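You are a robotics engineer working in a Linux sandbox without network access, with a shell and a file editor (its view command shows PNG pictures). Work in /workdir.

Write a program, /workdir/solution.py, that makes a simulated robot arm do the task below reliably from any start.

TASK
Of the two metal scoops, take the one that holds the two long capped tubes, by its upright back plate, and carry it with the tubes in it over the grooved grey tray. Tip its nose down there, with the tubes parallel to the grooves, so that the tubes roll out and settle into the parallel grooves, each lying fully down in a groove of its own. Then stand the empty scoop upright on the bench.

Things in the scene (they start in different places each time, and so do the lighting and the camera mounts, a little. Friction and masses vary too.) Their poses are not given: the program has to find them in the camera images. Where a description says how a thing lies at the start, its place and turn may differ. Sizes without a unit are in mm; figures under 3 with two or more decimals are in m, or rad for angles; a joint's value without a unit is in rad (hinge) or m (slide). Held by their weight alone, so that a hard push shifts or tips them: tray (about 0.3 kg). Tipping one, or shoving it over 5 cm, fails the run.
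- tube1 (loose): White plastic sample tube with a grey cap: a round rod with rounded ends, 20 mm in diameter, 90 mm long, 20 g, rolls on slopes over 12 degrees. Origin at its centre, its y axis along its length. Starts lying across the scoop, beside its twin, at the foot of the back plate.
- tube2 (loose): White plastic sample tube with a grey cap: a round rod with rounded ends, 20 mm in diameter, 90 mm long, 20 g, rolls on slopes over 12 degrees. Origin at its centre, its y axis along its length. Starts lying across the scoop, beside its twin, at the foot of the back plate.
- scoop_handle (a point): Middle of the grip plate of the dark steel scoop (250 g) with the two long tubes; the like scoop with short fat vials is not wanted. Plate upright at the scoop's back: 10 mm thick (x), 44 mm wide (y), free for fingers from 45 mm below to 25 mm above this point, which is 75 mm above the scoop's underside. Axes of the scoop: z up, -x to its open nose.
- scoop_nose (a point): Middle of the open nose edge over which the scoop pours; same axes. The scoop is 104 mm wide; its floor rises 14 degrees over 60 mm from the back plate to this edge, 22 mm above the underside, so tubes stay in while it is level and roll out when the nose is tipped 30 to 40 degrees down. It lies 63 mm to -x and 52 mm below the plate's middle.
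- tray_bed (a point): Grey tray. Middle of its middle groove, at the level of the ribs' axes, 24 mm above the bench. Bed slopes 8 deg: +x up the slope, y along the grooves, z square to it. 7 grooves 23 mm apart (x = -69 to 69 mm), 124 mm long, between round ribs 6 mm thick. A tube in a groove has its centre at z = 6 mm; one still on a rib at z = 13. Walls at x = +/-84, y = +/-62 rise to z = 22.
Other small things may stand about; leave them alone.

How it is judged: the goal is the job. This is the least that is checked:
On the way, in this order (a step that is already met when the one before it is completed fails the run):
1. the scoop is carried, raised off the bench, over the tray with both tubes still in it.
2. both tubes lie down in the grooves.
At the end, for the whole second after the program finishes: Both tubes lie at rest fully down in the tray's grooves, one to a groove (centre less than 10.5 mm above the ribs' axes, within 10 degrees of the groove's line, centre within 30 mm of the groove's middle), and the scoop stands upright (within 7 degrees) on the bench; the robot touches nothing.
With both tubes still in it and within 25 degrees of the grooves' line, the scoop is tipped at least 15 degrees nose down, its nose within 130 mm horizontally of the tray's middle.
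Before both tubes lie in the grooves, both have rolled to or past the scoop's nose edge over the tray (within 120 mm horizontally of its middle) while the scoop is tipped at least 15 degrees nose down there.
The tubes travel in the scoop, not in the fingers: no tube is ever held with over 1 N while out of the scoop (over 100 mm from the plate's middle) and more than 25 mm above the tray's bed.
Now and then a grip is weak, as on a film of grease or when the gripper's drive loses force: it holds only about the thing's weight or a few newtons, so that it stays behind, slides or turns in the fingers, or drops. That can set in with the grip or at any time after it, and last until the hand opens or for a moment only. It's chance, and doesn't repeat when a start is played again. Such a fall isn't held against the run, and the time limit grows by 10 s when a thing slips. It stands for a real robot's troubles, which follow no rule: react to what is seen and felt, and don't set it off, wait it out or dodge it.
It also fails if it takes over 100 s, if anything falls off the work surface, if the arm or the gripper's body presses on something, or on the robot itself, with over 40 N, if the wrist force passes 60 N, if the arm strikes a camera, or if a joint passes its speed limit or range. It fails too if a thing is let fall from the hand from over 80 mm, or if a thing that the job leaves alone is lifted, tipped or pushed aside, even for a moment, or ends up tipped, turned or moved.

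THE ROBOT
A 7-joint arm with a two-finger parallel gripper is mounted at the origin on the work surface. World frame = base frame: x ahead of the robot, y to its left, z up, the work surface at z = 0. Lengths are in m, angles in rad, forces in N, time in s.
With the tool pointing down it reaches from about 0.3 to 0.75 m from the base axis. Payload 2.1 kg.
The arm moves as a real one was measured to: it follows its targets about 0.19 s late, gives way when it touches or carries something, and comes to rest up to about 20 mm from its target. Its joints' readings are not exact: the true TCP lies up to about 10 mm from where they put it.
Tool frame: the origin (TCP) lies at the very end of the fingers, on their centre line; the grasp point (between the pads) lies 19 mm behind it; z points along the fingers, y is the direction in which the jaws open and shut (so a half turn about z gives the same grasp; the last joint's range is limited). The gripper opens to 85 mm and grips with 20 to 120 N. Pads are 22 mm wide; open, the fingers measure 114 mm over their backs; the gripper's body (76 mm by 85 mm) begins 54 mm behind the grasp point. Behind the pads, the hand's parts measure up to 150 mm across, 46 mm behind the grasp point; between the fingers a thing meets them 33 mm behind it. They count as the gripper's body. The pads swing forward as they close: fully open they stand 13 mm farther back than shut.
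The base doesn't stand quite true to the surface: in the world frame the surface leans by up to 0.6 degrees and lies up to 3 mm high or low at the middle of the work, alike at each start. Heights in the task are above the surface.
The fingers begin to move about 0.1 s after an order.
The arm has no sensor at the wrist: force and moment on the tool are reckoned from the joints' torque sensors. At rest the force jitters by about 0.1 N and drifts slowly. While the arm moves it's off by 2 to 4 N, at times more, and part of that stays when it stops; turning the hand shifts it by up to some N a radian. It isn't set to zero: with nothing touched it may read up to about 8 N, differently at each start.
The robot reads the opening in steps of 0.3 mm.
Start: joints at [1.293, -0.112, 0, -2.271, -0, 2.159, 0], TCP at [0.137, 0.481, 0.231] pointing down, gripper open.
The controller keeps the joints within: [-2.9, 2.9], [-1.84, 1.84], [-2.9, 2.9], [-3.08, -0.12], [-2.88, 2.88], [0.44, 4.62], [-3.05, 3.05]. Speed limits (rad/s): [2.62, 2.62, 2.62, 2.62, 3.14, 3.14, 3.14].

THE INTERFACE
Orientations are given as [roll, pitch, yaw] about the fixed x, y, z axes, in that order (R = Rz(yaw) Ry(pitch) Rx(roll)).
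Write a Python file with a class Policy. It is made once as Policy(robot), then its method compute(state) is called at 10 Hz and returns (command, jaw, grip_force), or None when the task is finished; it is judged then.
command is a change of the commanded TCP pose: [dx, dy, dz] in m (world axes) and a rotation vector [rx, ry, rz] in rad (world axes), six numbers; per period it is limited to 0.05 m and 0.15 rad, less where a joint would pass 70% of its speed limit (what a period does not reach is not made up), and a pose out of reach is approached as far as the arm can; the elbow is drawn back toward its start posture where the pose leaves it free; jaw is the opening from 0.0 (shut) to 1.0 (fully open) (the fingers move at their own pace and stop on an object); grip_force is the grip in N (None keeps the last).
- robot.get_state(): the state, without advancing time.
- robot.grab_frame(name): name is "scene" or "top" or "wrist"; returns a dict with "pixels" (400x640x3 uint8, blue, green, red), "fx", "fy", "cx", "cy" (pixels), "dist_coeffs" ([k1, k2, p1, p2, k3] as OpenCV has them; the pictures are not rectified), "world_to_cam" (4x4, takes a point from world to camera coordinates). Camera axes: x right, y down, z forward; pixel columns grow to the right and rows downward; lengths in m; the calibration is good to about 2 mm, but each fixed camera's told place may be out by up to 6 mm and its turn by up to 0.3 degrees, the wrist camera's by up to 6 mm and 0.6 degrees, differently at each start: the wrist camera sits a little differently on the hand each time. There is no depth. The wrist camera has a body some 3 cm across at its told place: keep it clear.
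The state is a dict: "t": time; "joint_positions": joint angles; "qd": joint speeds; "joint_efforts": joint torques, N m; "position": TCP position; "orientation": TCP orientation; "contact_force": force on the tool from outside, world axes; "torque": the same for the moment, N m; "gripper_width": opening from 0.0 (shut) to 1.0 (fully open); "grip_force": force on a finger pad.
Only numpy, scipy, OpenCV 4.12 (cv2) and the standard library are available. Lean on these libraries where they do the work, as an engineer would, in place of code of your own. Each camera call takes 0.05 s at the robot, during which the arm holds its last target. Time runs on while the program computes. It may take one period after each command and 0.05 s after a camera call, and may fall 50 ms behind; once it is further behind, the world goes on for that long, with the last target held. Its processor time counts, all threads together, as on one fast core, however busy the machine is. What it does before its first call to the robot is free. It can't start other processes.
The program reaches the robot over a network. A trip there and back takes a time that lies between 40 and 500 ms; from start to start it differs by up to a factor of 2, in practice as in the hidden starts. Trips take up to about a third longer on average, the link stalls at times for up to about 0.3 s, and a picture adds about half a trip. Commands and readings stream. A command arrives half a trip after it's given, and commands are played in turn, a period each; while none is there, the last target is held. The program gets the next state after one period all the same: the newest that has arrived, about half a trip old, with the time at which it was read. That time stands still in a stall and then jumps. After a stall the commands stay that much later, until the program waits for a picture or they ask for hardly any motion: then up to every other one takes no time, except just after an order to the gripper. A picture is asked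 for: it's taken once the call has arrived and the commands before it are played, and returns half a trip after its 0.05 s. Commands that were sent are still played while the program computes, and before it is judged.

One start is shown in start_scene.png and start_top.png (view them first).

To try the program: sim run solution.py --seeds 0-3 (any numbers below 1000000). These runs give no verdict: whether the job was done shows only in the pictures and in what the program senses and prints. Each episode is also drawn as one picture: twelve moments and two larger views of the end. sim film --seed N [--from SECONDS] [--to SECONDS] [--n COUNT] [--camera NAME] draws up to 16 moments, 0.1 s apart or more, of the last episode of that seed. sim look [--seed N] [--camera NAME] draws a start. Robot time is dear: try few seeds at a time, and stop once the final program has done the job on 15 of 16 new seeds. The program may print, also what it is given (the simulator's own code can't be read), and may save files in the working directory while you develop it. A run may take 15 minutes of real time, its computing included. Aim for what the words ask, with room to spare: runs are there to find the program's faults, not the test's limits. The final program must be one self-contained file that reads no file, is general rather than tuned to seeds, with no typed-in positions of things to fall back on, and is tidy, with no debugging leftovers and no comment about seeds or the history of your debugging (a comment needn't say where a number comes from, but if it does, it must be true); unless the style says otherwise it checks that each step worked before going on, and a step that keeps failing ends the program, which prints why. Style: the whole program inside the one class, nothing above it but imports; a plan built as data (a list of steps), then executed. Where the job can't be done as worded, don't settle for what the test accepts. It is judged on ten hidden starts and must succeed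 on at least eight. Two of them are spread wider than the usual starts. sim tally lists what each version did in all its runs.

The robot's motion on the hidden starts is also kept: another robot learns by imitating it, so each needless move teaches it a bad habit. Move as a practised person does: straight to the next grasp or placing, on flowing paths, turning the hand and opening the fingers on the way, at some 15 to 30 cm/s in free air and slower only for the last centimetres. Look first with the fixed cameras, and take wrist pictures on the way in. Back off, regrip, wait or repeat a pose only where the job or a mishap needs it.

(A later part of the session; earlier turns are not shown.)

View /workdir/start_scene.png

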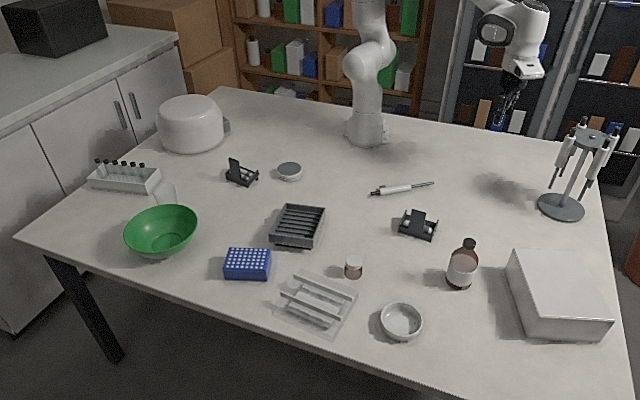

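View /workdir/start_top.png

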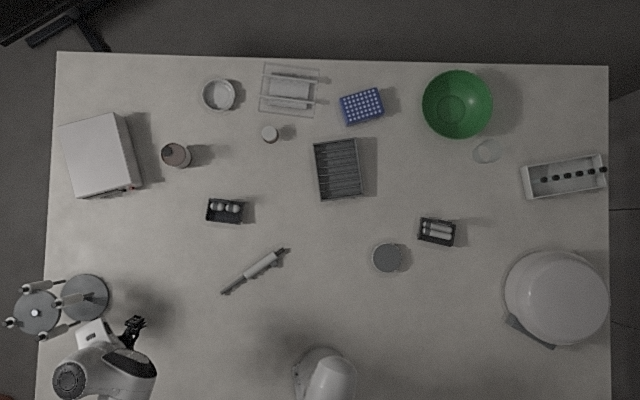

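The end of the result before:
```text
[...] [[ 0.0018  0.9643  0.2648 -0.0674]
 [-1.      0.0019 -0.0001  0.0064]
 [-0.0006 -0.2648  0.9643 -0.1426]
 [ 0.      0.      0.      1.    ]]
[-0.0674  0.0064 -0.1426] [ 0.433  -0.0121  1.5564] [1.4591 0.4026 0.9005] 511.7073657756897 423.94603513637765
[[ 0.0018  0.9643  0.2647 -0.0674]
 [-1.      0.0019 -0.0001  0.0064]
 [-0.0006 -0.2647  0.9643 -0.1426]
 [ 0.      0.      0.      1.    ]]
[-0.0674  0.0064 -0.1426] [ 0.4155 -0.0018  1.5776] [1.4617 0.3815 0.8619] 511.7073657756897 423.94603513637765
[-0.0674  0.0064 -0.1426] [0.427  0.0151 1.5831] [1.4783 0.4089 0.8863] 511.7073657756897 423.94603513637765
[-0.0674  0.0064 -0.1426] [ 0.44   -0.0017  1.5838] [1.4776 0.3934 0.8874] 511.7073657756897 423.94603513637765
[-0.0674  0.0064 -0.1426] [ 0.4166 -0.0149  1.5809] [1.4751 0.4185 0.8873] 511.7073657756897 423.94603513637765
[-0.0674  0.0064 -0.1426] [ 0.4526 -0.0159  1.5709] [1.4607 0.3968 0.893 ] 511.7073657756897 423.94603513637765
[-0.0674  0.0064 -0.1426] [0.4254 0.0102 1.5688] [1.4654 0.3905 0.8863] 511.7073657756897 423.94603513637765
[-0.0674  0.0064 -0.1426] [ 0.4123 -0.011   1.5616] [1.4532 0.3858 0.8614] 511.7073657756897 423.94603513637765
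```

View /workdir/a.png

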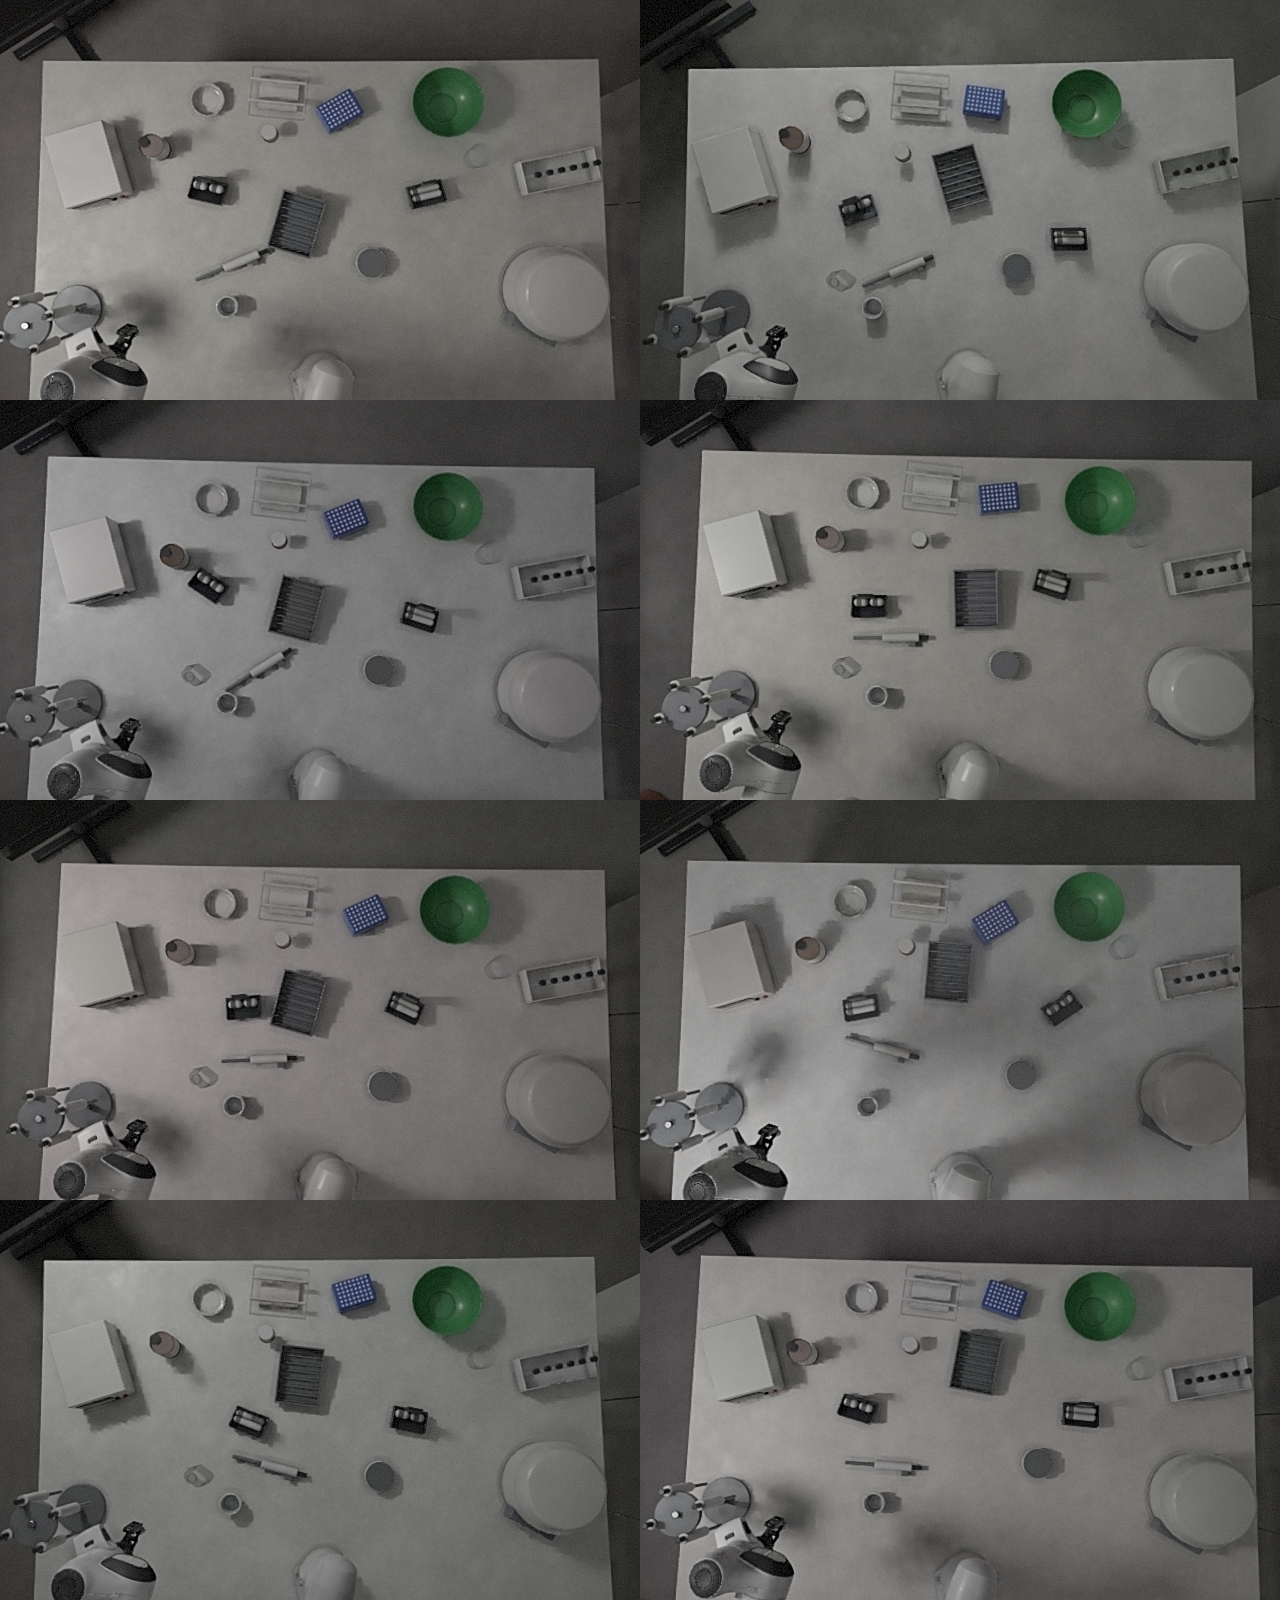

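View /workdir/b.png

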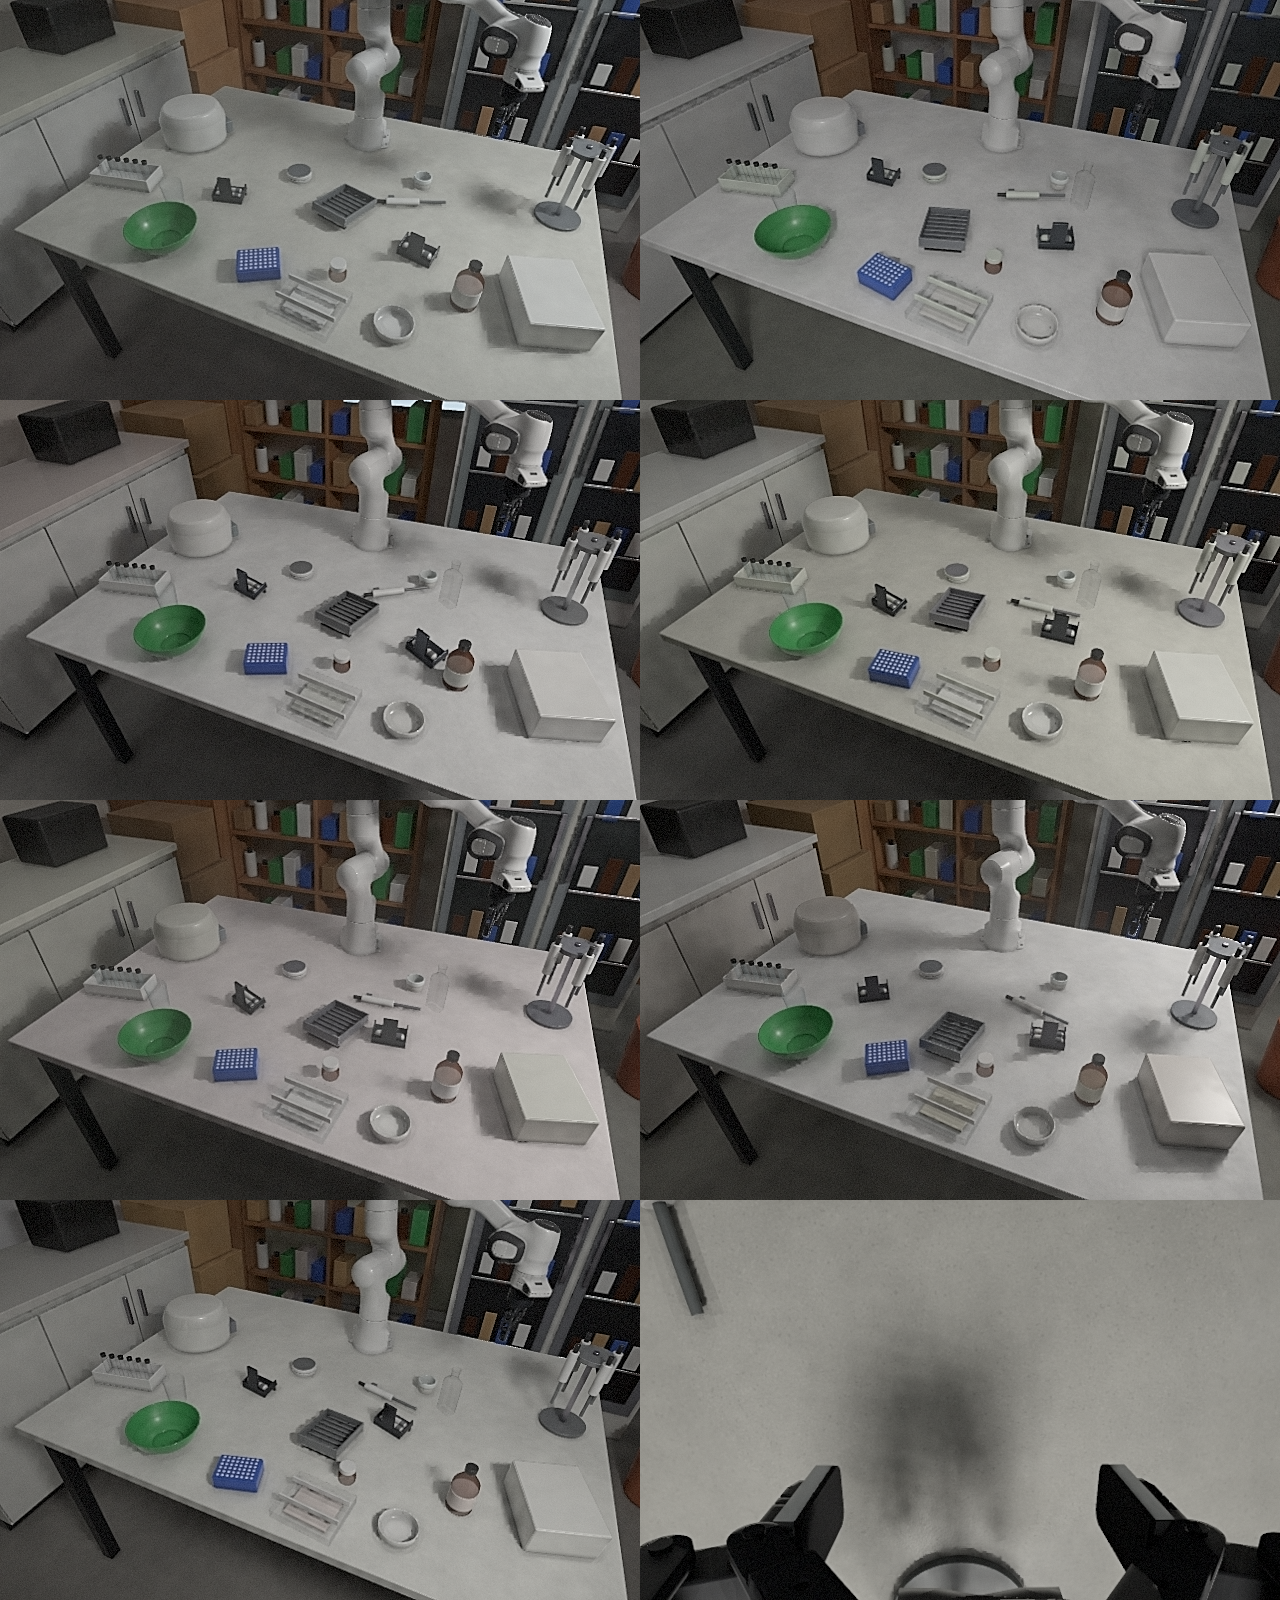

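```bash
cd /workdir; cat > v2.py <<'E'
import pickle,cv2,numpy as np
def proj(f,P):
    W=f['world_to_cam'];c=P@W[:3,:3].T+W[:3,3];x=c[...,:2]/c[...,2:];x=x*(1+f['dist_coeffs'][0]*(x**2).sum(-1,keepdims=True))
    return x*f['fx']+[f['cx'],f['cy']]
rows=[]
for i in (0,1,5,6):
    d=pickle.load(open(f'd/p{i}.pkl','rb'))
    X,Y=np.meshgrid(np.arange(0.72,0.32,-0.001),np.arange(0.42,-0.42,-0.001),indexing='ij')
    P=np.stack([X,Y,X*0+0.02],-1)
    r=[]
    for n in('top','scene'):
        uv=proj(d[n],P).astype('f4')
        r.append(cv2.remap(d[n]['pixels'],uv[...,0],uv[...,1],cv2.INTER_CUBIC))
    rows.append(np.hstack(r))
cv2.imwrite('a.png',cv2.convertScaleAbs(np.vstack(rows),alpha=1.5))
E
python3 v2.py
```

View /workdir/a.png

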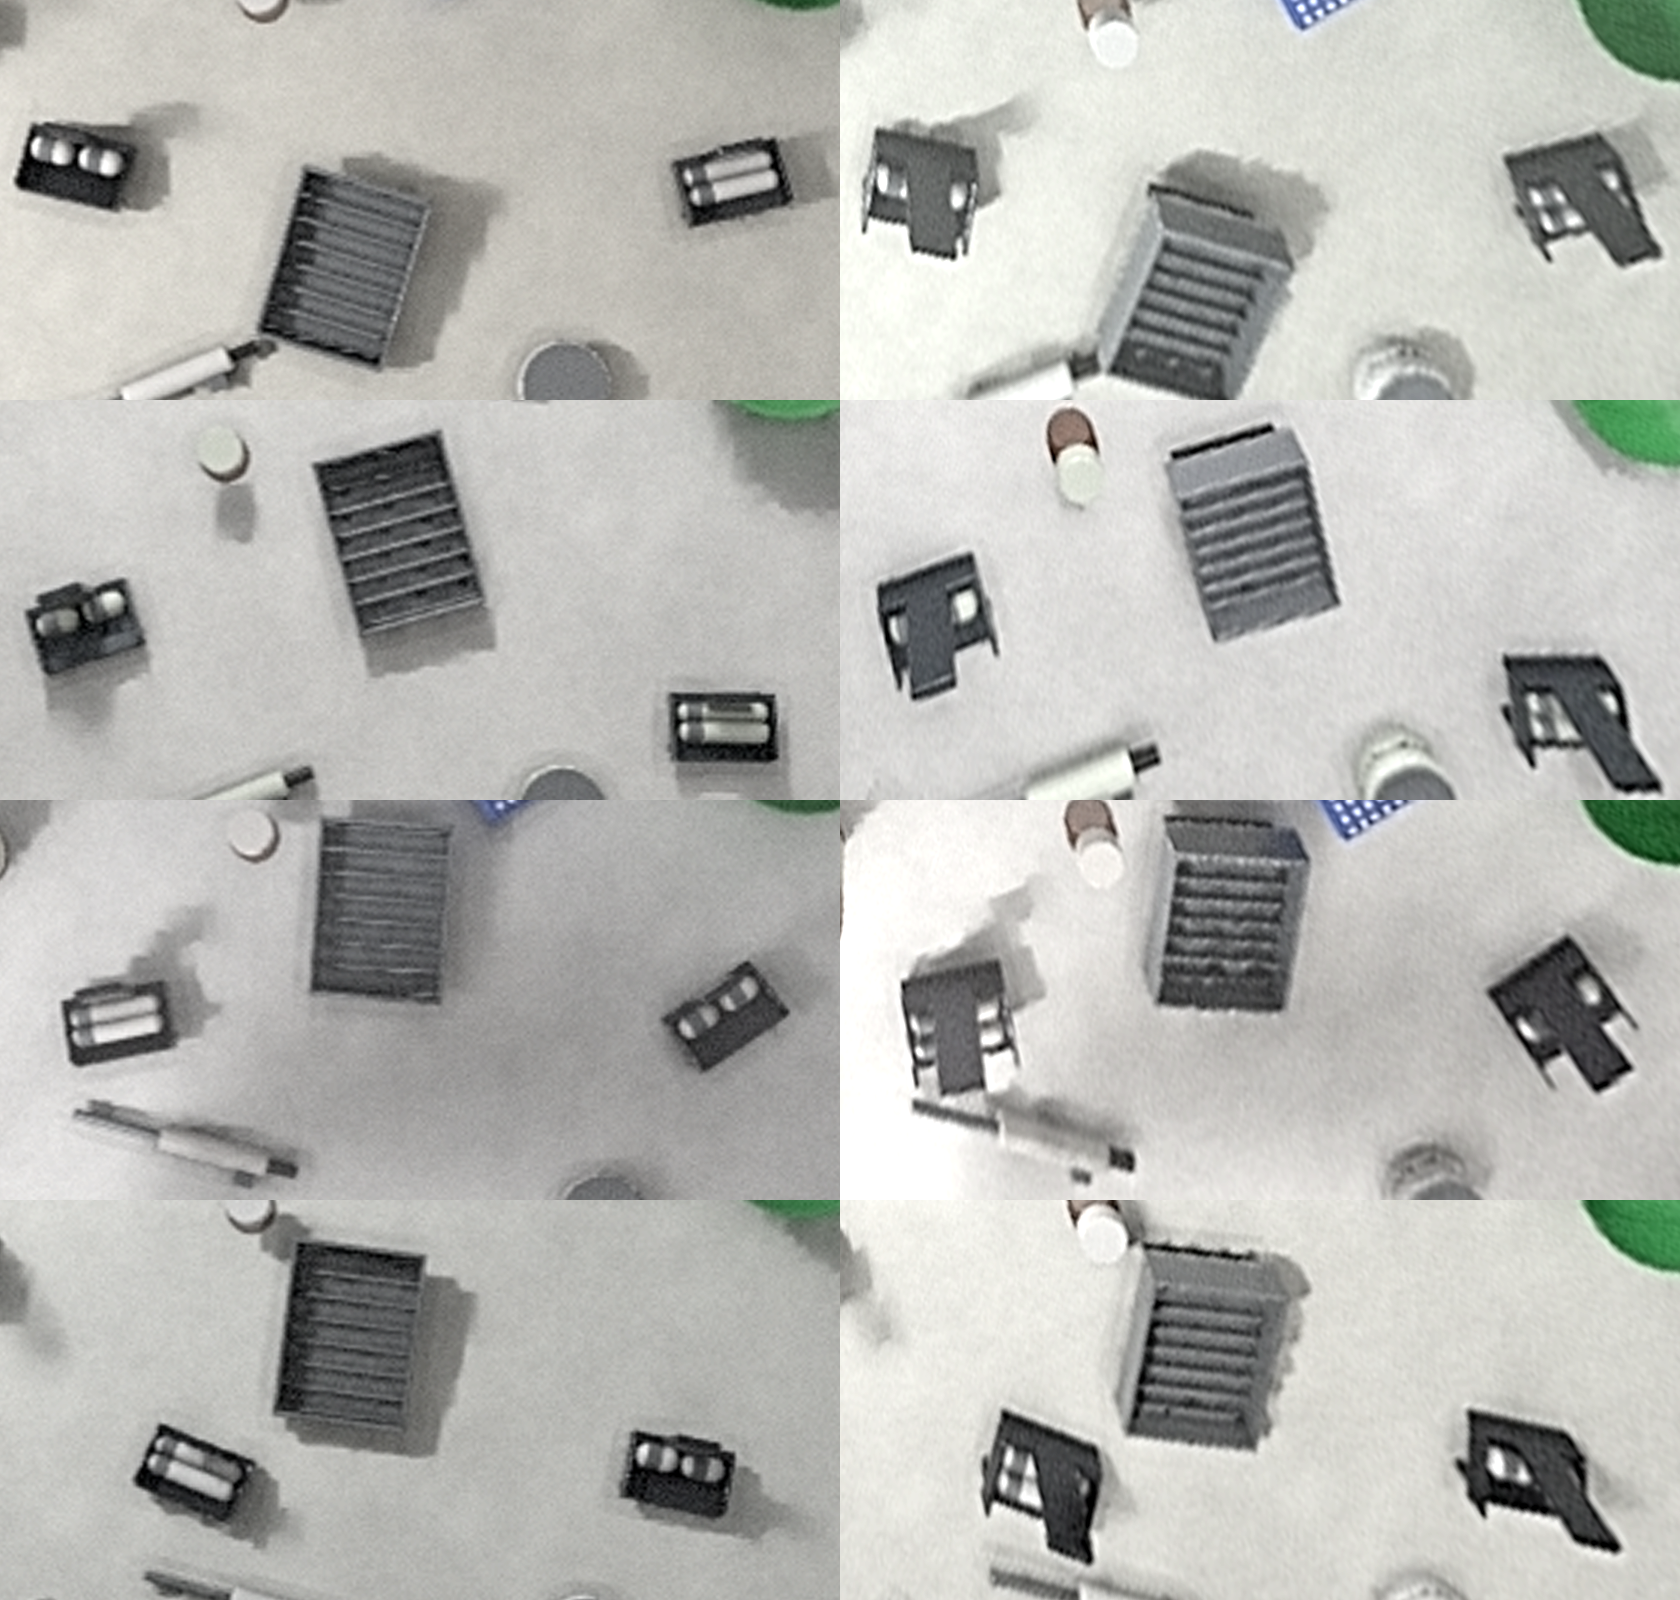

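```bash
cd /workdir; cat > probe2.py <<'E'
import numpy as np, pickle
from scipy.spatial.transform import Rotation as Ro
def down(yaw,tilt=(0,0,0)): return Ro.from_rotvec(np.radians(tilt))*Ro.from_euler('xyz',[np.pi,0,np.radians(yaw)])
class Policy:
    def __init__(s, robot):
        s.r=robot; s.g=s.run(); s.log=[]; s.fr=[]
    def compute(s, st):
        s.st=st
        if not hasattr(s,'p'): s.p=st['position'].copy(); s.R=Ro.from_euler('xyz',st['orientation'])
        try: c=next(s.g)
        except StopIteration:
            pickle.dump((s.log,s.fr),open('d/explore.pkl','wb')); return None
        s.log.append((st,s.p.copy(),s.R.as_quat()))
        return c,1.0,None
    def go(s,p,R,T,wait=10):
        p0,R0=s.p.copy(),s.R; rv=(R*R0.inv()).as_rotvec(); n=int(T*10)
        for i in range(1,n+1):
            u=i/n;u=u*u*(3-2*u)
            q=p0+(np.array(p)-p0)*u; Q=Ro.from_rotvec(rv*u)*R0
            c=np.r_[q-s.p,(Q*s.R.inv()).as_rotvec()]; s.p,s.R=q,Q
            yield c
        for i in range(wait): yield np.zeros(6)
    def snap(s):
        f=s.r.grab_frame('wrist'); f['st']=s.r.get_state(); s.fr.append(f)
    def run(s):
        s.snap()
        yield from s.go([.455,.075,.2],down(75),2.5,0); s.snap()
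        yield from s.go([.455,.075,.2],down(75),.1); s.snap()
        yield from s.go([.455,.075,.11],down(75),1); s.snap()
        yield from s.go([.40,.075,.12],down(75,(0,-35,0)),1.5); s.snap()
        yield from s.go([.44,.0,.12],down(75,(40,0,0)),2); s.snap()
        yield from s.go([.55,-.31,.2],down(103),2.5); s.snap()
        yield from s.go([.55,-.31,.13],down(103),1); s.snap()
        yield from s.go([.47,-.33,.12],down(103,(0,-40,0)),2); s.snap()
        yield from s.go([.52,-.40,.12],down(103,(40,0,0)),2.5); s.snap()
        yield from s.go([.6,-.30,.15],down(103,(0,25,0)),2.5); s.snap()
        yield from s.go([.44,-.31,.11],down(0,(0,-35,0)),3.5); s.snap()
E
sim run probe2.py --seeds 0; cat > v3.py <<'E'
import pickle,cv2,numpy as np
from scipy.spatial.transform import Rotation as Ro
np.set_printoptions(precision=1,suppress=True,linewidth=200)
log,fr=pickle.load(open('d/explore.pkl','rb'))
cv2.imwrite('a.png',cv2.convertScaleAbs(np.vstack([np.hstack([f['pixels'] for f in fr[i:i+3]]) for i in range(0,12,3)]),alpha=1.4))
for i,(st,p,q) in enumerate(log[:170]):
    print(i,'%.2f'%st['t'],p*1e3,(st['position']-p)*1e3,np.degrees((Ro.from_euler('xyz',st['orientation'])*Ro.from_quat(q).inv()).as_rotvec()),st['contact_force'])
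E
python3 v3.py
```

View /workdir/a.png

```text
seed 0: ran (39.44 s)
  peaks (forces smoothed over 0.04 s; joint_speed as a share of its limit): {'wrist_N': 4.42, 'joint_speed': 0.71}
seed 0 drawn, picture: /workdir/pics/film_9_0.png
1 run
0 0.00 [138.5 478.5 228.8] [-1.5  1.9  0.1] [-0.  0. -0.] [ 1.5  1.2 -2. ]
1 0.45 [142.8 473.1 228.4] [-5.8  7.4  0.5] [-0.  0. -0.] [ 1.4  1.2 -2. ]
2 0.57 [149.6 464.3 227.8] [-12.6  16.1   1.1] [-0.  0. -0.] [ 1.4  1.1 -2. ]
3 0.68 [158.8 452.6 227. ] [-21.8  27.8   2. ] [-0.   0.  -0.1] [ 1.4  1.2 -1.9]
4 0.76 [170.1 438.3 225.9] [-33.1  42.2   3. ] [-0.   0.  -0.1] [ 1.4  1.2 -2. ]
5 0.88 [183.2 421.6 224.7] [-46.1  58.8   4.2] [-0.   0.  -0.1] [ 1.2  1.2 -2. ]
6 0.95 [197.8 402.9 223.4] [-60.3  77.2   5.3] [-0.1  0.  -0.2] [ 1.1  1.3 -1.8]
7 1.03 [213.8 382.4 222. ] [-74.8  96.4   5.9] [-0.2  0.1 -0.5] [ 1.4  1.7 -1.6]
8 1.19 [231.  360.6 220.4] [-85.2 111.6   3.9] [-0.6  0.3 -1. ] [ 1.   2.6 -2.2]
9 1.27 [248.9 337.7 218.8] [-96.4 127.2   3.5] [-0.9  0.5 -1.2] [ 1.1  2.  -1.5]
10 1.38 [267.5 314.  217.1] [-102.7  137.3    3.5] [-1.2  0.8 -1.4] [ 0.7  2.8 -2.8]
11 1.47 [286.5 289.9 215.3] [-110.   148.4    4.5] [-1.3  0.9 -1.5] [ 1.1  2.7 -2.5]
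12 1.55 [305.5 265.6 213.6] [-116.1  157.7    5.9] [-1.3  1.  -1.6] [ 0.5  2.5 -2.5]
13 1.65 [324.5 241.4 211.9] [-118.4  161.9    7. ] [-1.3  1.  -1.6] [ 2.2  3.  -3.2]
14 1.78 [343.1 217.7 210.2] [-113.6  156.2    7.5] [-1.3  1.1 -1.7] [ 1.   2.9 -3.1]
15 1.85 [361.  194.8 208.6] [-119.5  163.5    8.3] [-1.3  1.1 -1.7] [ 1.4  2.  -3. ]
16 1.94 [378.2 173.  207. ] [-119.6  163.2    8.6] [-1.2  1.1 -1.7] [ 1.6  2.8 -3.2]
17 2.07 [394.2 152.6 205.5] [-112.2  152.5    8.3] [-1.1  1.2 -1.7] [ 0.6  2.4 -4.2]
18 2.19 [408.8 133.8 204.2] [-103.5  139.8    7.7] [-0.9  1.2 -1.7] [ 1.   2.5 -3.1]
19 2.25 [421.9 117.2 203. ] [-106.4  142.5    8. ] [-0.8  1.3 -1.8] [ 0.2  1.9 -2.8]
20 2.37 [433.2 102.8 202. ] [-99.5 131.8   7.6] [-0.6  1.3 -1.7] [ 0.1  1.7 -4. ]
21 2.48 [442.4  91.1 201.2] [-90.6 118.4   7.1] [-0.3  1.2 -1.6] [ 0.8  2.1 -3.5]
22 2.57 [449.2  82.4 200.5] [-85.4 108.6   6.9] [ 0.1  1.2 -1.6] [ 1.7  2.  -2.5]
23 2.68 [453.5  76.9 200.1] [-74.4  88.6   5.8] [ 0.7  1.1 -1.5] [ 1.1  1.6 -2.9]
24 2.74 [455.  75. 200.] [-68.5  78.6   5.2] [ 0.9  1.  -1.5] [ 0.5  1.5 -3.2]
25 2.86 [455.  75. 200.] [-53.7  56.5   4.1] [ 1.1  0.8 -1.4] [ 0.3  1.2 -2.5]
26 3.55 [455.  75. 200.] [-7.7 -2.  -2. ] [-0.1  0.6 -0.9] [ 0.1  2.  -2.1]
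27 3.69 [455.  75. 200.] [-7.7 -0.9 -2.1] [-0.2  0.6 -0.7] [ 0.1  1.8 -2.3]
28 3.80 [455.  75. 200.] [-7.7 -0.6 -2. ] [-0.2  0.6 -0.7] [ 0.2  1.6 -2.5]
29 3.86 [455.  75. 200.] [-7.7 -0.6 -2. ] [-0.2  0.6 -0.7] [ 0.2  1.5 -2.4]
30 4.00 [455.  75. 200.] [-7.7 -0.6 -1.8] [-0.2  0.6 -0.7] [ 0.1  1.7 -2.4]
31 4.08 [455.  75. 200.] [-7.6 -0.5 -1.5] [-0.1  0.6 -0.8] [ 0.1  1.8 -2.4]
32 4.18 [455.  75. 200.] [-7.6 -0.4 -1.2] [-0.1  0.5 -0.8] [ 0.2  1.8 -2.5]
33 4.29 [455.  75. 200.] [-7.7 -0.4 -1.1] [-0.1  0.5 -0.8] [ 0.3  1.9 -2.6]
34 4.41 [455.  75. 200.] [-7.7 -0.4 -1.2] [-0.1  0.6 -0.8] [ 0.3  1.8 -2.7]
35 4.47 [455.  75. 200.] [-7.8 -0.5 -1.2] [-0.2  0.6 -0.8] [ 0.4  1.8 -2.7]
36 4.59 [455.   75.  197.5] [-7.8 -0.5  1.3] [-0.2  0.6 -0.8] [ 0.4  1.8 -2.6]
37 5.27 [455.   75.  190.6] [-7.9 -0.8  8. ] [-0.3  0.6 -0.8] [ 0.2  1.7 -2.4]
38 5.36 [455.   75.  180.6] [-7.9 -0.9 18.1] [-0.3  0.6 -0.8] [ 0.2  1.8 -2.5]
39 5.47 [455.   75.  168.3] [-7.8 -0.9 30.3] [-0.3  0.6 -0.8] [ 0.2  1.7 -2.5]
40 5.54 [455.  75. 155.] [-7.8 -0.9 43.6] [-0.3  0.6 -0.8] [ 0.3  1.7 -2.5]
41 5.67 [455.   75.  141.7] [-7.8 -0.9 56.9] [-0.3  0.6 -0.8] [ 0.3  1.7 -2.4]
42 5.77 [455.   75.  129.4] [-7.3 -0.7 68.6] [-0.2  0.6 -0.8] [ 0.1  1.7 -2.1]
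43 5.86 [455.   75.  119.4] [-6.  -0.5 76.6] [-0.2  0.5 -0.8] [ 0.3  2.  -1.8]
44 5.97 [455.   75.  112.5] [-3.8 -0.1 77.3] [-0.2  0.4 -0.8] [ 0.8  1.2 -1.2]
45 6.07 [455.  75. 110.] [-2.8  0.1 69.7] [-0.2  0.3 -0.8] [ 1.   2.3 -1.8]
46 6.15 [455.  75. 110.] [-2.6  0.2 58.9] [-0.2  0.4 -0.8] [ 1.2  2.5 -2.2]
47 6.22 [455.  75. 110.] [-2.7  0.2 48.3] [-0.3  0.4 -0.8] [ 1.5  1.1 -2.6]
48 6.37 [455.  75. 110.] [-3.1  0.1 28.6] [-0.4  0.6 -0.8] [ 1.8  2.2 -2.5]
49 6.47 [455.  75. 110.] [-3.3 -0.1 16.6] [-0.4  0.7 -0.8] [ 0.9  2.  -2.1]
50 6.56 [455.  75. 110.] [-3.4 -0.3  7.9] [-0.5  0.8 -0.8] [ 0.6  1.7 -2.5]
51 6.64 [455.  75. 110.] [-3.3 -0.5  2.6] [-0.6  0.8 -0.7] [ 0.7  2.1 -2.2]
52 6.75 [455.  75. 110.] [-3.1 -0.7 -0.6] [-0.7  0.9 -0.7] [ 0.9  2.6 -2.3]
53 6.83 [455.  75. 110.] [-3.  -0.7 -1. ] [-0.7  0.9 -0.7] [ 0.5  2.6 -2. ]
54 6.97 [455.  75. 110.] [-2.7 -0.7 -0.9] [-0.7  0.9 -0.7] [ 0.5  2.7 -1.9]
55 7.06 [455.  75. 110.] [-2.7 -0.8 -0.9] [-0.7  0.8 -0.8] [ 0.5  2.7 -2.1]
56 7.17 [454.3  75.  110.1] [-2.  -0.8 -1. ] [-0.7  1.3 -0.8] [ 0.4  2.7 -2.1]
57 7.83 [452.3  75.  110.5] [-0.  -0.8 -1.3] [-0.6  2.5 -0.8] [ 0.6  2.7 -2.1]
58 7.93 [449.3  75.  111. ] [ 3.  -0.8 -1.9] [-0.6  4.5 -0.8] [ 0.7  2.7 -2.2]
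59 8.03 [445.4  75.  111.8] [ 7.  -0.8 -2.6] [-0.6  7.  -0.8] [ 0.7  2.7 -2.2]
60 8.10 [440.7  75.  112.6] [11.6 -0.8 -3.4] [-0.6  9.9 -0.8] [ 0.7  2.8 -2.1]
61 8.23 [435.6  75.  113.5] [17.4 -0.6 -4.1] [-0.5 13.  -0.8] [ 0.4  2.4 -2. ]
62 8.32 [430.2  75.  114.5] [24.2 -0.  -5.4] [-0.4 16.  -0.8] [ 0.4  2.3 -1.5]
63 8.43 [424.8  75.  115.5] [31.2  1.2 -8.7] [-0.2 18.2 -0.6] [ 0.5  1.8 -1.4]
64 8.53 [419.4  75.  116.5] [ 36.3   2.3 -11.8] [ 0.1 20.1 -0.4] [ 1.3  1.9 -1.8]
65 8.64 [414.3  75.  117.4] [ 39.1   2.  -14.1] [ 0.  20.7  0.3] [ 1.3  1.9 -1.8]
66 8.74 [409.6  75.  118.2] [ 40.3   1.1 -14.7] [-0.2 20.7  0.6] [ 1.6  2.1 -2.2]
67 8.82 [405.7  75.  119. ] [ 40.8   0.7 -14.5] [-0.3 20.8  0.6] [ 1.5  2.3 -2.4]
68 8.93 [402.7  75.  119.5] [ 37.    1.  -13.8] [-0.3 19.7  0.7] [ 1.4  1.9 -2. ]
69 9.03 [400.7  75.  119.9] [ 34.    1.5 -11.7] [-0.4 17.4  0.8] [ 0.7  0.6 -1.9]
70 9.13 [400.  75. 120.] [29.8  2.9 -9.3] [-0.2 14.3  1. ] [ 0.5  1.  -2.1]
71 9.23 [400.  75. 120.] [24.1  5.6 -6.8] [ 0.4 11.1  1.1] [ 0.2  1.  -1.6]
72 9.32 [400.  75. 120.] [19.4  8.2 -4.4] [1.1 8.6 1.1] [ 0.9  1.4 -1. ]
73 9.43 [400.  75. 120.] [15.5 10.6 -1.7] [1.6 6.1 1.2] [ 0.8  1.2 -1.6]
74 9.53 [400.  75. 120.] [11.1 12.1  0.1] [1.8 3.8 1.4] [ 1.6  1.  -2.2]
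75 9.62 [400.  75. 120.] [ 7.3 12.   0.6] [1.8 2.6 1.4] [ 0.6  1.4 -1.7]
76 9.71 [400.  75. 120.] [14.4  9.9  5.6] [1.5 1.5 0.9] [ 0.5  0.4 -1.5]
77 9.77 [400.  75. 120.] [17.5  8.4  7.6] [1.2 1.1 0.7] [ 0.5  0.4 -1.4]
78 9.93 [400.  75. 120.] [20.   5.8  8.6] [0.8 0.8 0.4] [ 0.5  0.4 -0.9]
79 10.02 [400.  75. 120.] [20.2  5.4  8.4] [0.8 0.8 0.4] [ 0.4  0.2 -1. ]
80 10.12 [400.  75. 120.] [20.3  5.1  8.3] [0.7 0.8 0.4] [ 0.5  0.5 -0.9]
81 10.22 [400.3  74.5 120. ] [20.   5.7  8.3] [0.4 0.6 0.3] [ 0.5  0.5 -0.9]
82 10.91 [401.1  72.9 120. ] [19.1  7.3  8.3] [-0.4 -0.1  0.1] [ 0.6  0.5 -0.8]
83 10.97 [402.4  70.4 120. ] [17.8  9.7  8.3] [-1.6 -1.2 -0.3] [ 0.6  0.4 -0.8]
84 11.11 [404.2  67.2 120. ] [16.1 13.   8.3] [-3.3 -2.7 -0.8] [ 0.5  0.5 -0.8]
85 11.18 [406.2  63.3 120. ] [14.  16.9  8.3] [-5.3 -4.4 -1.5] [ 0.5  0.5 -0.9]
86 11.31 [408.6  58.8 120. ] [11.6 21.4  8.3] [-7.6 -6.4 -2.2] [ 0.5  0.5 -0.9]
87 11.40 [411.3  53.9 120. ] [ 9.  26.3  8.3] [-10.2  -8.6  -3. ] [ 0.3  0.8 -1.1]
88 11.47 [414.1  48.6 120. ] [ 7.  30.6  9.5] [-12.8 -11.1  -3.8] [ 0.2  1.4 -2.1]
89 11.59 [417.   43.1 120. ] [ 5.  31.8 12.9] [-15.  -13.4  -4.1] [-0.7  2.3 -4.2]
90 11.70 [420.   37.5 120. ] [-6.7 32.  11.3] [-16.3 -14.7  -4.2] [ 1.6  1.  -1. ]
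91 11.80 [423.   31.9 120. ] [-20.3  36.    8.6] [-17.1 -15.6  -4.3] [ 1.4  1.  -1.4]
92 11.88 [425.9  26.4 120. ] [-27.8  42.5   8. ] [-18.4 -17.   -4.7] [ 1.4  1.1 -1.4]
93 12.01 [428.7  21.1 120. ] [-32.5  47.4   7.6] [-19.2 -17.5  -5. ] [ 1.7  1.5 -1.7]
94 12.11 [431.4  16.2 120. ] [-32.7  50.1   8.2] [-20.5 -18.3  -5.3] [ 1.   2.1 -1. ]
95 12.21 [433.8  11.7 120. ] [-30.5  52.7  10.7] [-20.7 -18.7  -5.5] [ 0.4  2.3 -1.4]
96 12.28 [435.8   7.8 120. ] [-28.5  54.3  12.6] [-21.1 -19.2  -5.7] [-1.   3.2 -0.6]
97 12.40 [437.6   4.6 120. ] [-22.5  50.6  15.4] [-19.1 -17.9  -5.6] [-0.8  2.8  0.4]
98 12.51 [438.9   2.1 120. ] [-18.6  44.4  16. ] [-17.  -16.4  -5.5] [1.4 2.3 0.9]
99 12.59 [439.7   0.5 120. ] [-16.5  39.3  15.3] [-15.3 -15.1  -5.3] [1.1 2.3 1. ]
100 12.71 [440.   0. 120.] [-13.3  32.6  13.3] [-12.1 -12.7  -4.7] [1.  1.6 1.3]
101 12.80 [440.   0. 120.] [-10.9  28.5  11.5] [ -9.6 -10.7  -4.1] [1.7 2.2 1.2]
102 12.91 [440.   0. 120.] [-8.  25.1  9.5] [-7.  -8.6 -3.4] [1.  0.9 2. ]
103 13.00 [440.   0. 120.] [-5.7 22.9  8. ] [-5.1 -7.1 -2.9] [1.5 0.5 2.3]
104 13.08 [440.   0. 120.] [-4.  21.2  6.6] [-3.8 -6.  -2.4] [1.9 0.7 2.8]
105 13.18 [440.   0. 120.] [-2.7 19.5  5. ] [-2.7 -5.  -1.9] [1.3 0.6 2.6]
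106 13.31 [440.   0. 120.] [-1.9 17.5  2.4] [-2.1 -4.1 -1.3] [ 0.8 -0.3  2.2]
107 13.39 [440.   0. 120.] [-2.1 16.8  1.2] [-2.1 -3.7 -1. ] [ 0.4 -0.1  2.5]
108 13.51 [440.   0. 120.] [-2.8 16.4  0.8] [-2.3 -3.4 -0.7] [-0.1  0.5  2.6]
109 13.61 [440.   0. 120.] [-2.9 16.4  1. ] [-2.4 -3.3 -0.6] [0.  0.5 2.6]
110 13.65 [440.   0. 120.] [-2.8 16.4  1.2] [-2.4 -3.2 -0.6] [-0.   0.3  2.3]
111 13.79 [440.5  -1.4 120.4] [-3.2 17.9  1. ] [-2.3 -2.9 -0.9] [0.2 0.3 2.3]
112 14.47 [442.   -5.6 121.5] [-3.7 21.9  1.1] [-2.1 -2.2 -1.9] [-0.2  0.5  2.3]
113 14.55 [444.4 -12.3 123.2] [-6.1 28.6 -0.7] [-1.2 -2.  -2.5] [-0.3  0.5  2.3]
114 14.63 [447.5 -21.3 125.5] [-9.3 37.4 -3. ] [-0.1 -1.8 -3.2] [-0.2  0.4  2.2]
115 14.75 [451.4 -32.2 128.3] [-13.2  48.3  -5.8] [ 1.3 -1.5 -4.2] [-0.2  0.5  2.1]
116 14.87 [456.  -45.  131.6] [-17.9  60.8  -9.1] [ 2.9 -1.1 -5.3] [-0.1  0.5  2.1]
117 14.97 [461.  -59.3 135.3] [-23.   73.9 -12.5] [ 4.7 -0.6 -6.5] [-0.2  0.8  1.9]
118 15.03 [466.6 -74.9 139.3] [-28.   88.1 -15.9] [ 6.5 -0.2 -7.8] [-0.3  1.2  1.7]
119 15.16 [472.5 -91.6 143.6] [-29.9  99.2 -17.3] [ 8.2 -0.2 -9.1] [-1.1  0.6  1.7]
120 15.26 [ 478.7 -109.1  148.2] [-32.4 109.5 -19. ] [  9.8  -0.2 -10.1] [-0.4  0.7  2. ]
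121 15.33 [ 485.1 -127.2  152.8] [-36.3 120.2 -21.4] [ 11.3   0.  -11. ] [-0.2  1.   1.7]
122 15.46 [ 491.7 -145.7  157.6] [-38.1 123.5 -21.9] [ 12.   -0.1 -11.2] [-0.6  1.2  0.9]
123 15.57 [ 498.3 -164.3  162.4] [-39.8 126.9 -22.4] [ 12.7  -0.2 -11.4] [0.1 0.4 0.5]
124 15.64 [ 504.9 -182.8  167.2] [-42.4 135.4 -23.9] [ 13.9  -0.1 -12.2] [1.8 1.3 0.4]
125 15.78 [ 511.3 -200.9  171.8] [-42.8 136.1 -23.9] [ 14.1  -0.2 -12.2] [ 0.5  2.7 -0.1]
126 15.85 [ 517.5 -218.4  176.4] [-45.3 142.4 -25.6] [ 15.   -0.  -12.6] [-1.2  2.1  0.4]
127 15.97 [ 523.4 -235.1  180.7] [-44.4 139.5 -24.9] [ 14.7  -0.2 -12.2] [-0.4  3.3  0. ]
128 16.06 [ 529.  -250.7  184.7] [-44.2 138.6 -24.5] [ 14.8  -0.3 -12.1] [-0.7  2.6 -0.1]
129 16.13 [ 534.  -265.   188.4] [-44.5 139.1 -24.4] [ 15.   -0.4 -12. ] [-1.5  2.7 -0.1]
130 16.24 [ 538.6 -277.8  191.7] [-42.1 131.9 -22.5] [ 14.2  -0.7 -11.3] [-1.1  2.1  0.6]
131 16.36 [ 542.5 -288.7  194.5] [-38.5 122.3 -19.9] [ 13.   -1.  -10.2] [-2.8  1.6  0. ]
132 16.40 [ 545.6 -297.7  196.8] [-38.9 124.3 -20.3] [ 13.1  -1.  -10.2] [-2.6  1.7 -0.8]
133 16.56 [ 548.  -304.4  198.5] [-30.7 106.1 -15.1] [10.5 -1.5 -8.1] [-0.8  2.6 -1.5]
134 16.64 [ 549.5 -308.6  199.6] [-26.9  97.4 -12.8] [ 9.4 -1.8 -7.2] [-2.2  3.4 -1.8]
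135 16.73 [ 550. -310.  200.] [-22.6  86.3 -10.1] [ 8.1 -2.1 -6.2] [-2.2  2.7 -2.2]
136 16.86 [ 550. -310.  200.] [-16.1  67.9  -5.8] [ 5.9 -2.6 -4.6] [-1.8  2.4 -2.1]
137 16.96 [ 550. -310.  200.] [-11.7  55.6  -3. ] [ 4.6 -3.  -3.5] [-2.1  0.6 -2.6]
138 17.07 [ 550. -310.  200.] [-7.6 44.3 -0.4] [ 3.3 -3.3 -2.5] [-1.8  1.7 -1.4]
139 17.17 [ 550. -310.  200.] [-4.3 36.   1.4] [ 2.3 -3.4 -1.7] [-2.4  1.6 -1.8]
140 17.27 [ 550. -310.  200.] [-1.6 29.5  2.6] [ 1.5 -3.5 -1.1] [-2.1  1.1 -2.2]
141 17.38 [ 550. -310.  200.] [ 0.2 25.8  2.7] [ 1.  -3.6 -0.8] [-2.4  0.8 -2.4]
142 17.47 [ 550. -310.  200.] [ 1.5 24.4  2.3] [ 0.8 -3.6 -0.5] [-2.8  0.1 -2.6]
143 17.55 [ 550. -310.  200.] [ 2.3 24.   1.9] [ 0.6 -3.6 -0.3] [-3.   0.  -3.1]
144 17.67 [ 550. -310.  200.] [ 3.2 24.1  1.7] [ 0.5 -3.6 -0.1] [-3.4 -0.1 -3.4]
145 17.73 [ 550. -310.  200.] [ 3.5 24.1  1.7] [ 0.5 -3.6 -0.1] [-3.5  0.3 -3.5]
146 17.83 [ 550. -310.  198.] [ 3.8 24.1  3.9] [ 0.4 -3.6 -0. ] [-3.6  0.5 -3.4]
147 18.53 [ 550.  -310.   192.7] [ 3.9 23.6  9.6] [ 0.4 -3.7 -0. ] [-3.2  0.4 -3.3]
148 18.63 [ 550.  -310.   184.9] [ 3.9 23.6 17.4] [ 0.4 -3.7 -0. ] [-3.2  0.3 -3.4]
149 18.73 [ 550.  -310.   175.4] [ 3.9 23.6 26.9] [ 0.4 -3.7 -0. ] [-3.2  0.4 -3.3]
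150 18.82 [ 550. -310.  165.] [ 3.9 23.6 37.3] [ 0.4 -3.7 -0. ] [-3.2  0.4 -3.3]
151 18.93 [ 550.  -310.   154.6] [ 3.8 23.6 47.5] [ 0.4 -3.7 -0. ] [-3.   0.2 -3.2]
152 19.03 [ 550.  -310.   145.1] [ 3.6 23.5 56.4] [ 0.4 -3.6 -0. ] [-2.8  0.1 -3. ]
153 19.12 [ 550.  -310.   137.3] [ 3.2 23.5 62.7] [ 0.4 -3.4 -0. ] [-2.5  0.3 -2.5]
154 19.24 [ 550. -310.  132.] [ 2.8 22.5 63. ] [ 0.4 -3.2 -0.1] [-2.6  1.4 -1.9]
155 19.33 [ 550. -310.  130.] [ 2.8 20.2 57.7] [ 0.2 -3.2 -0.2] [-3.2  0.8 -2.4]
156 19.43 [ 550. -310.  130.] [ 2.5 18.  47.3] [ 0.2 -3.2 -0.2] [-2.7  1.  -2.7]
157 19.54 [ 550. -310.  130.] [ 2.  17.2 35.3] [ 0.2 -3.1 -0.3] [-1.5  1.7 -2. ]
158 19.62 [ 550. -310.  130.] [ 1.6 17.2 26.8] [ 0.2 -3.  -0.3] [-1.3  2.3 -1.6]
159 19.71 [ 550. -310.  130.] [ 1.1 17.2 19.1] [ 0.2 -2.8 -0.2] [-1.8  1.9 -1.1]
160 19.81 [ 550. -310.  130.] [ 0.5 17.8 11.6] [ 0.1 -2.6 -0.2] [-2.   1.6 -1.5]
161 19.90 [ 550. -310.  130.] [-0.2 18.6  6.9] [ 0.2 -2.4 -0.1] [-2.1  1.8 -1.7]
162 20.03 [ 550. -310.  130.] [-1.  19.8  4.2] [ 0.2 -2.2  0.1] [-2.1  1.9 -1.3]
163 20.12 [ 550. -310.  130.] [-1.  20.   4.3] [ 0.2 -2.2  0.1] [-2.2  2.1 -1.2]
164 20.24 [ 550. -310.  130.] [-0.6 19.6  5.1] [ 0.1 -2.4  0.1] [-2.2  2.  -1.6]
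165 20.32 [ 550. -310.  130.] [-0.3 19.3  5.7] [ 0.1 -2.5  0.1] [-2.1  1.9 -1.7]
166 20.45 [ 549.4 -310.1  129.9] [ 0.5 19.2  6.3] [ 0.  -2.3  0.1] [-2.   1.7 -1.9]
167 21.10 [ 547.8 -310.6  129.7] [ 3.  18.8  5.9] [-0.2 -1.6  0.1] [-2.   1.9 -1.8]
168 21.20 [ 545.1 -311.2  129.4] [ 5.6 19.4  6.2] [-0.2 -0.3  0.1] [-2.1  2.  -1.8]
169 21.31 [ 541.7 -312.1  129. ] [ 9.  20.2  6.7] [-0.2  1.4  0.1] [-2.1  2.  -1.8]
```

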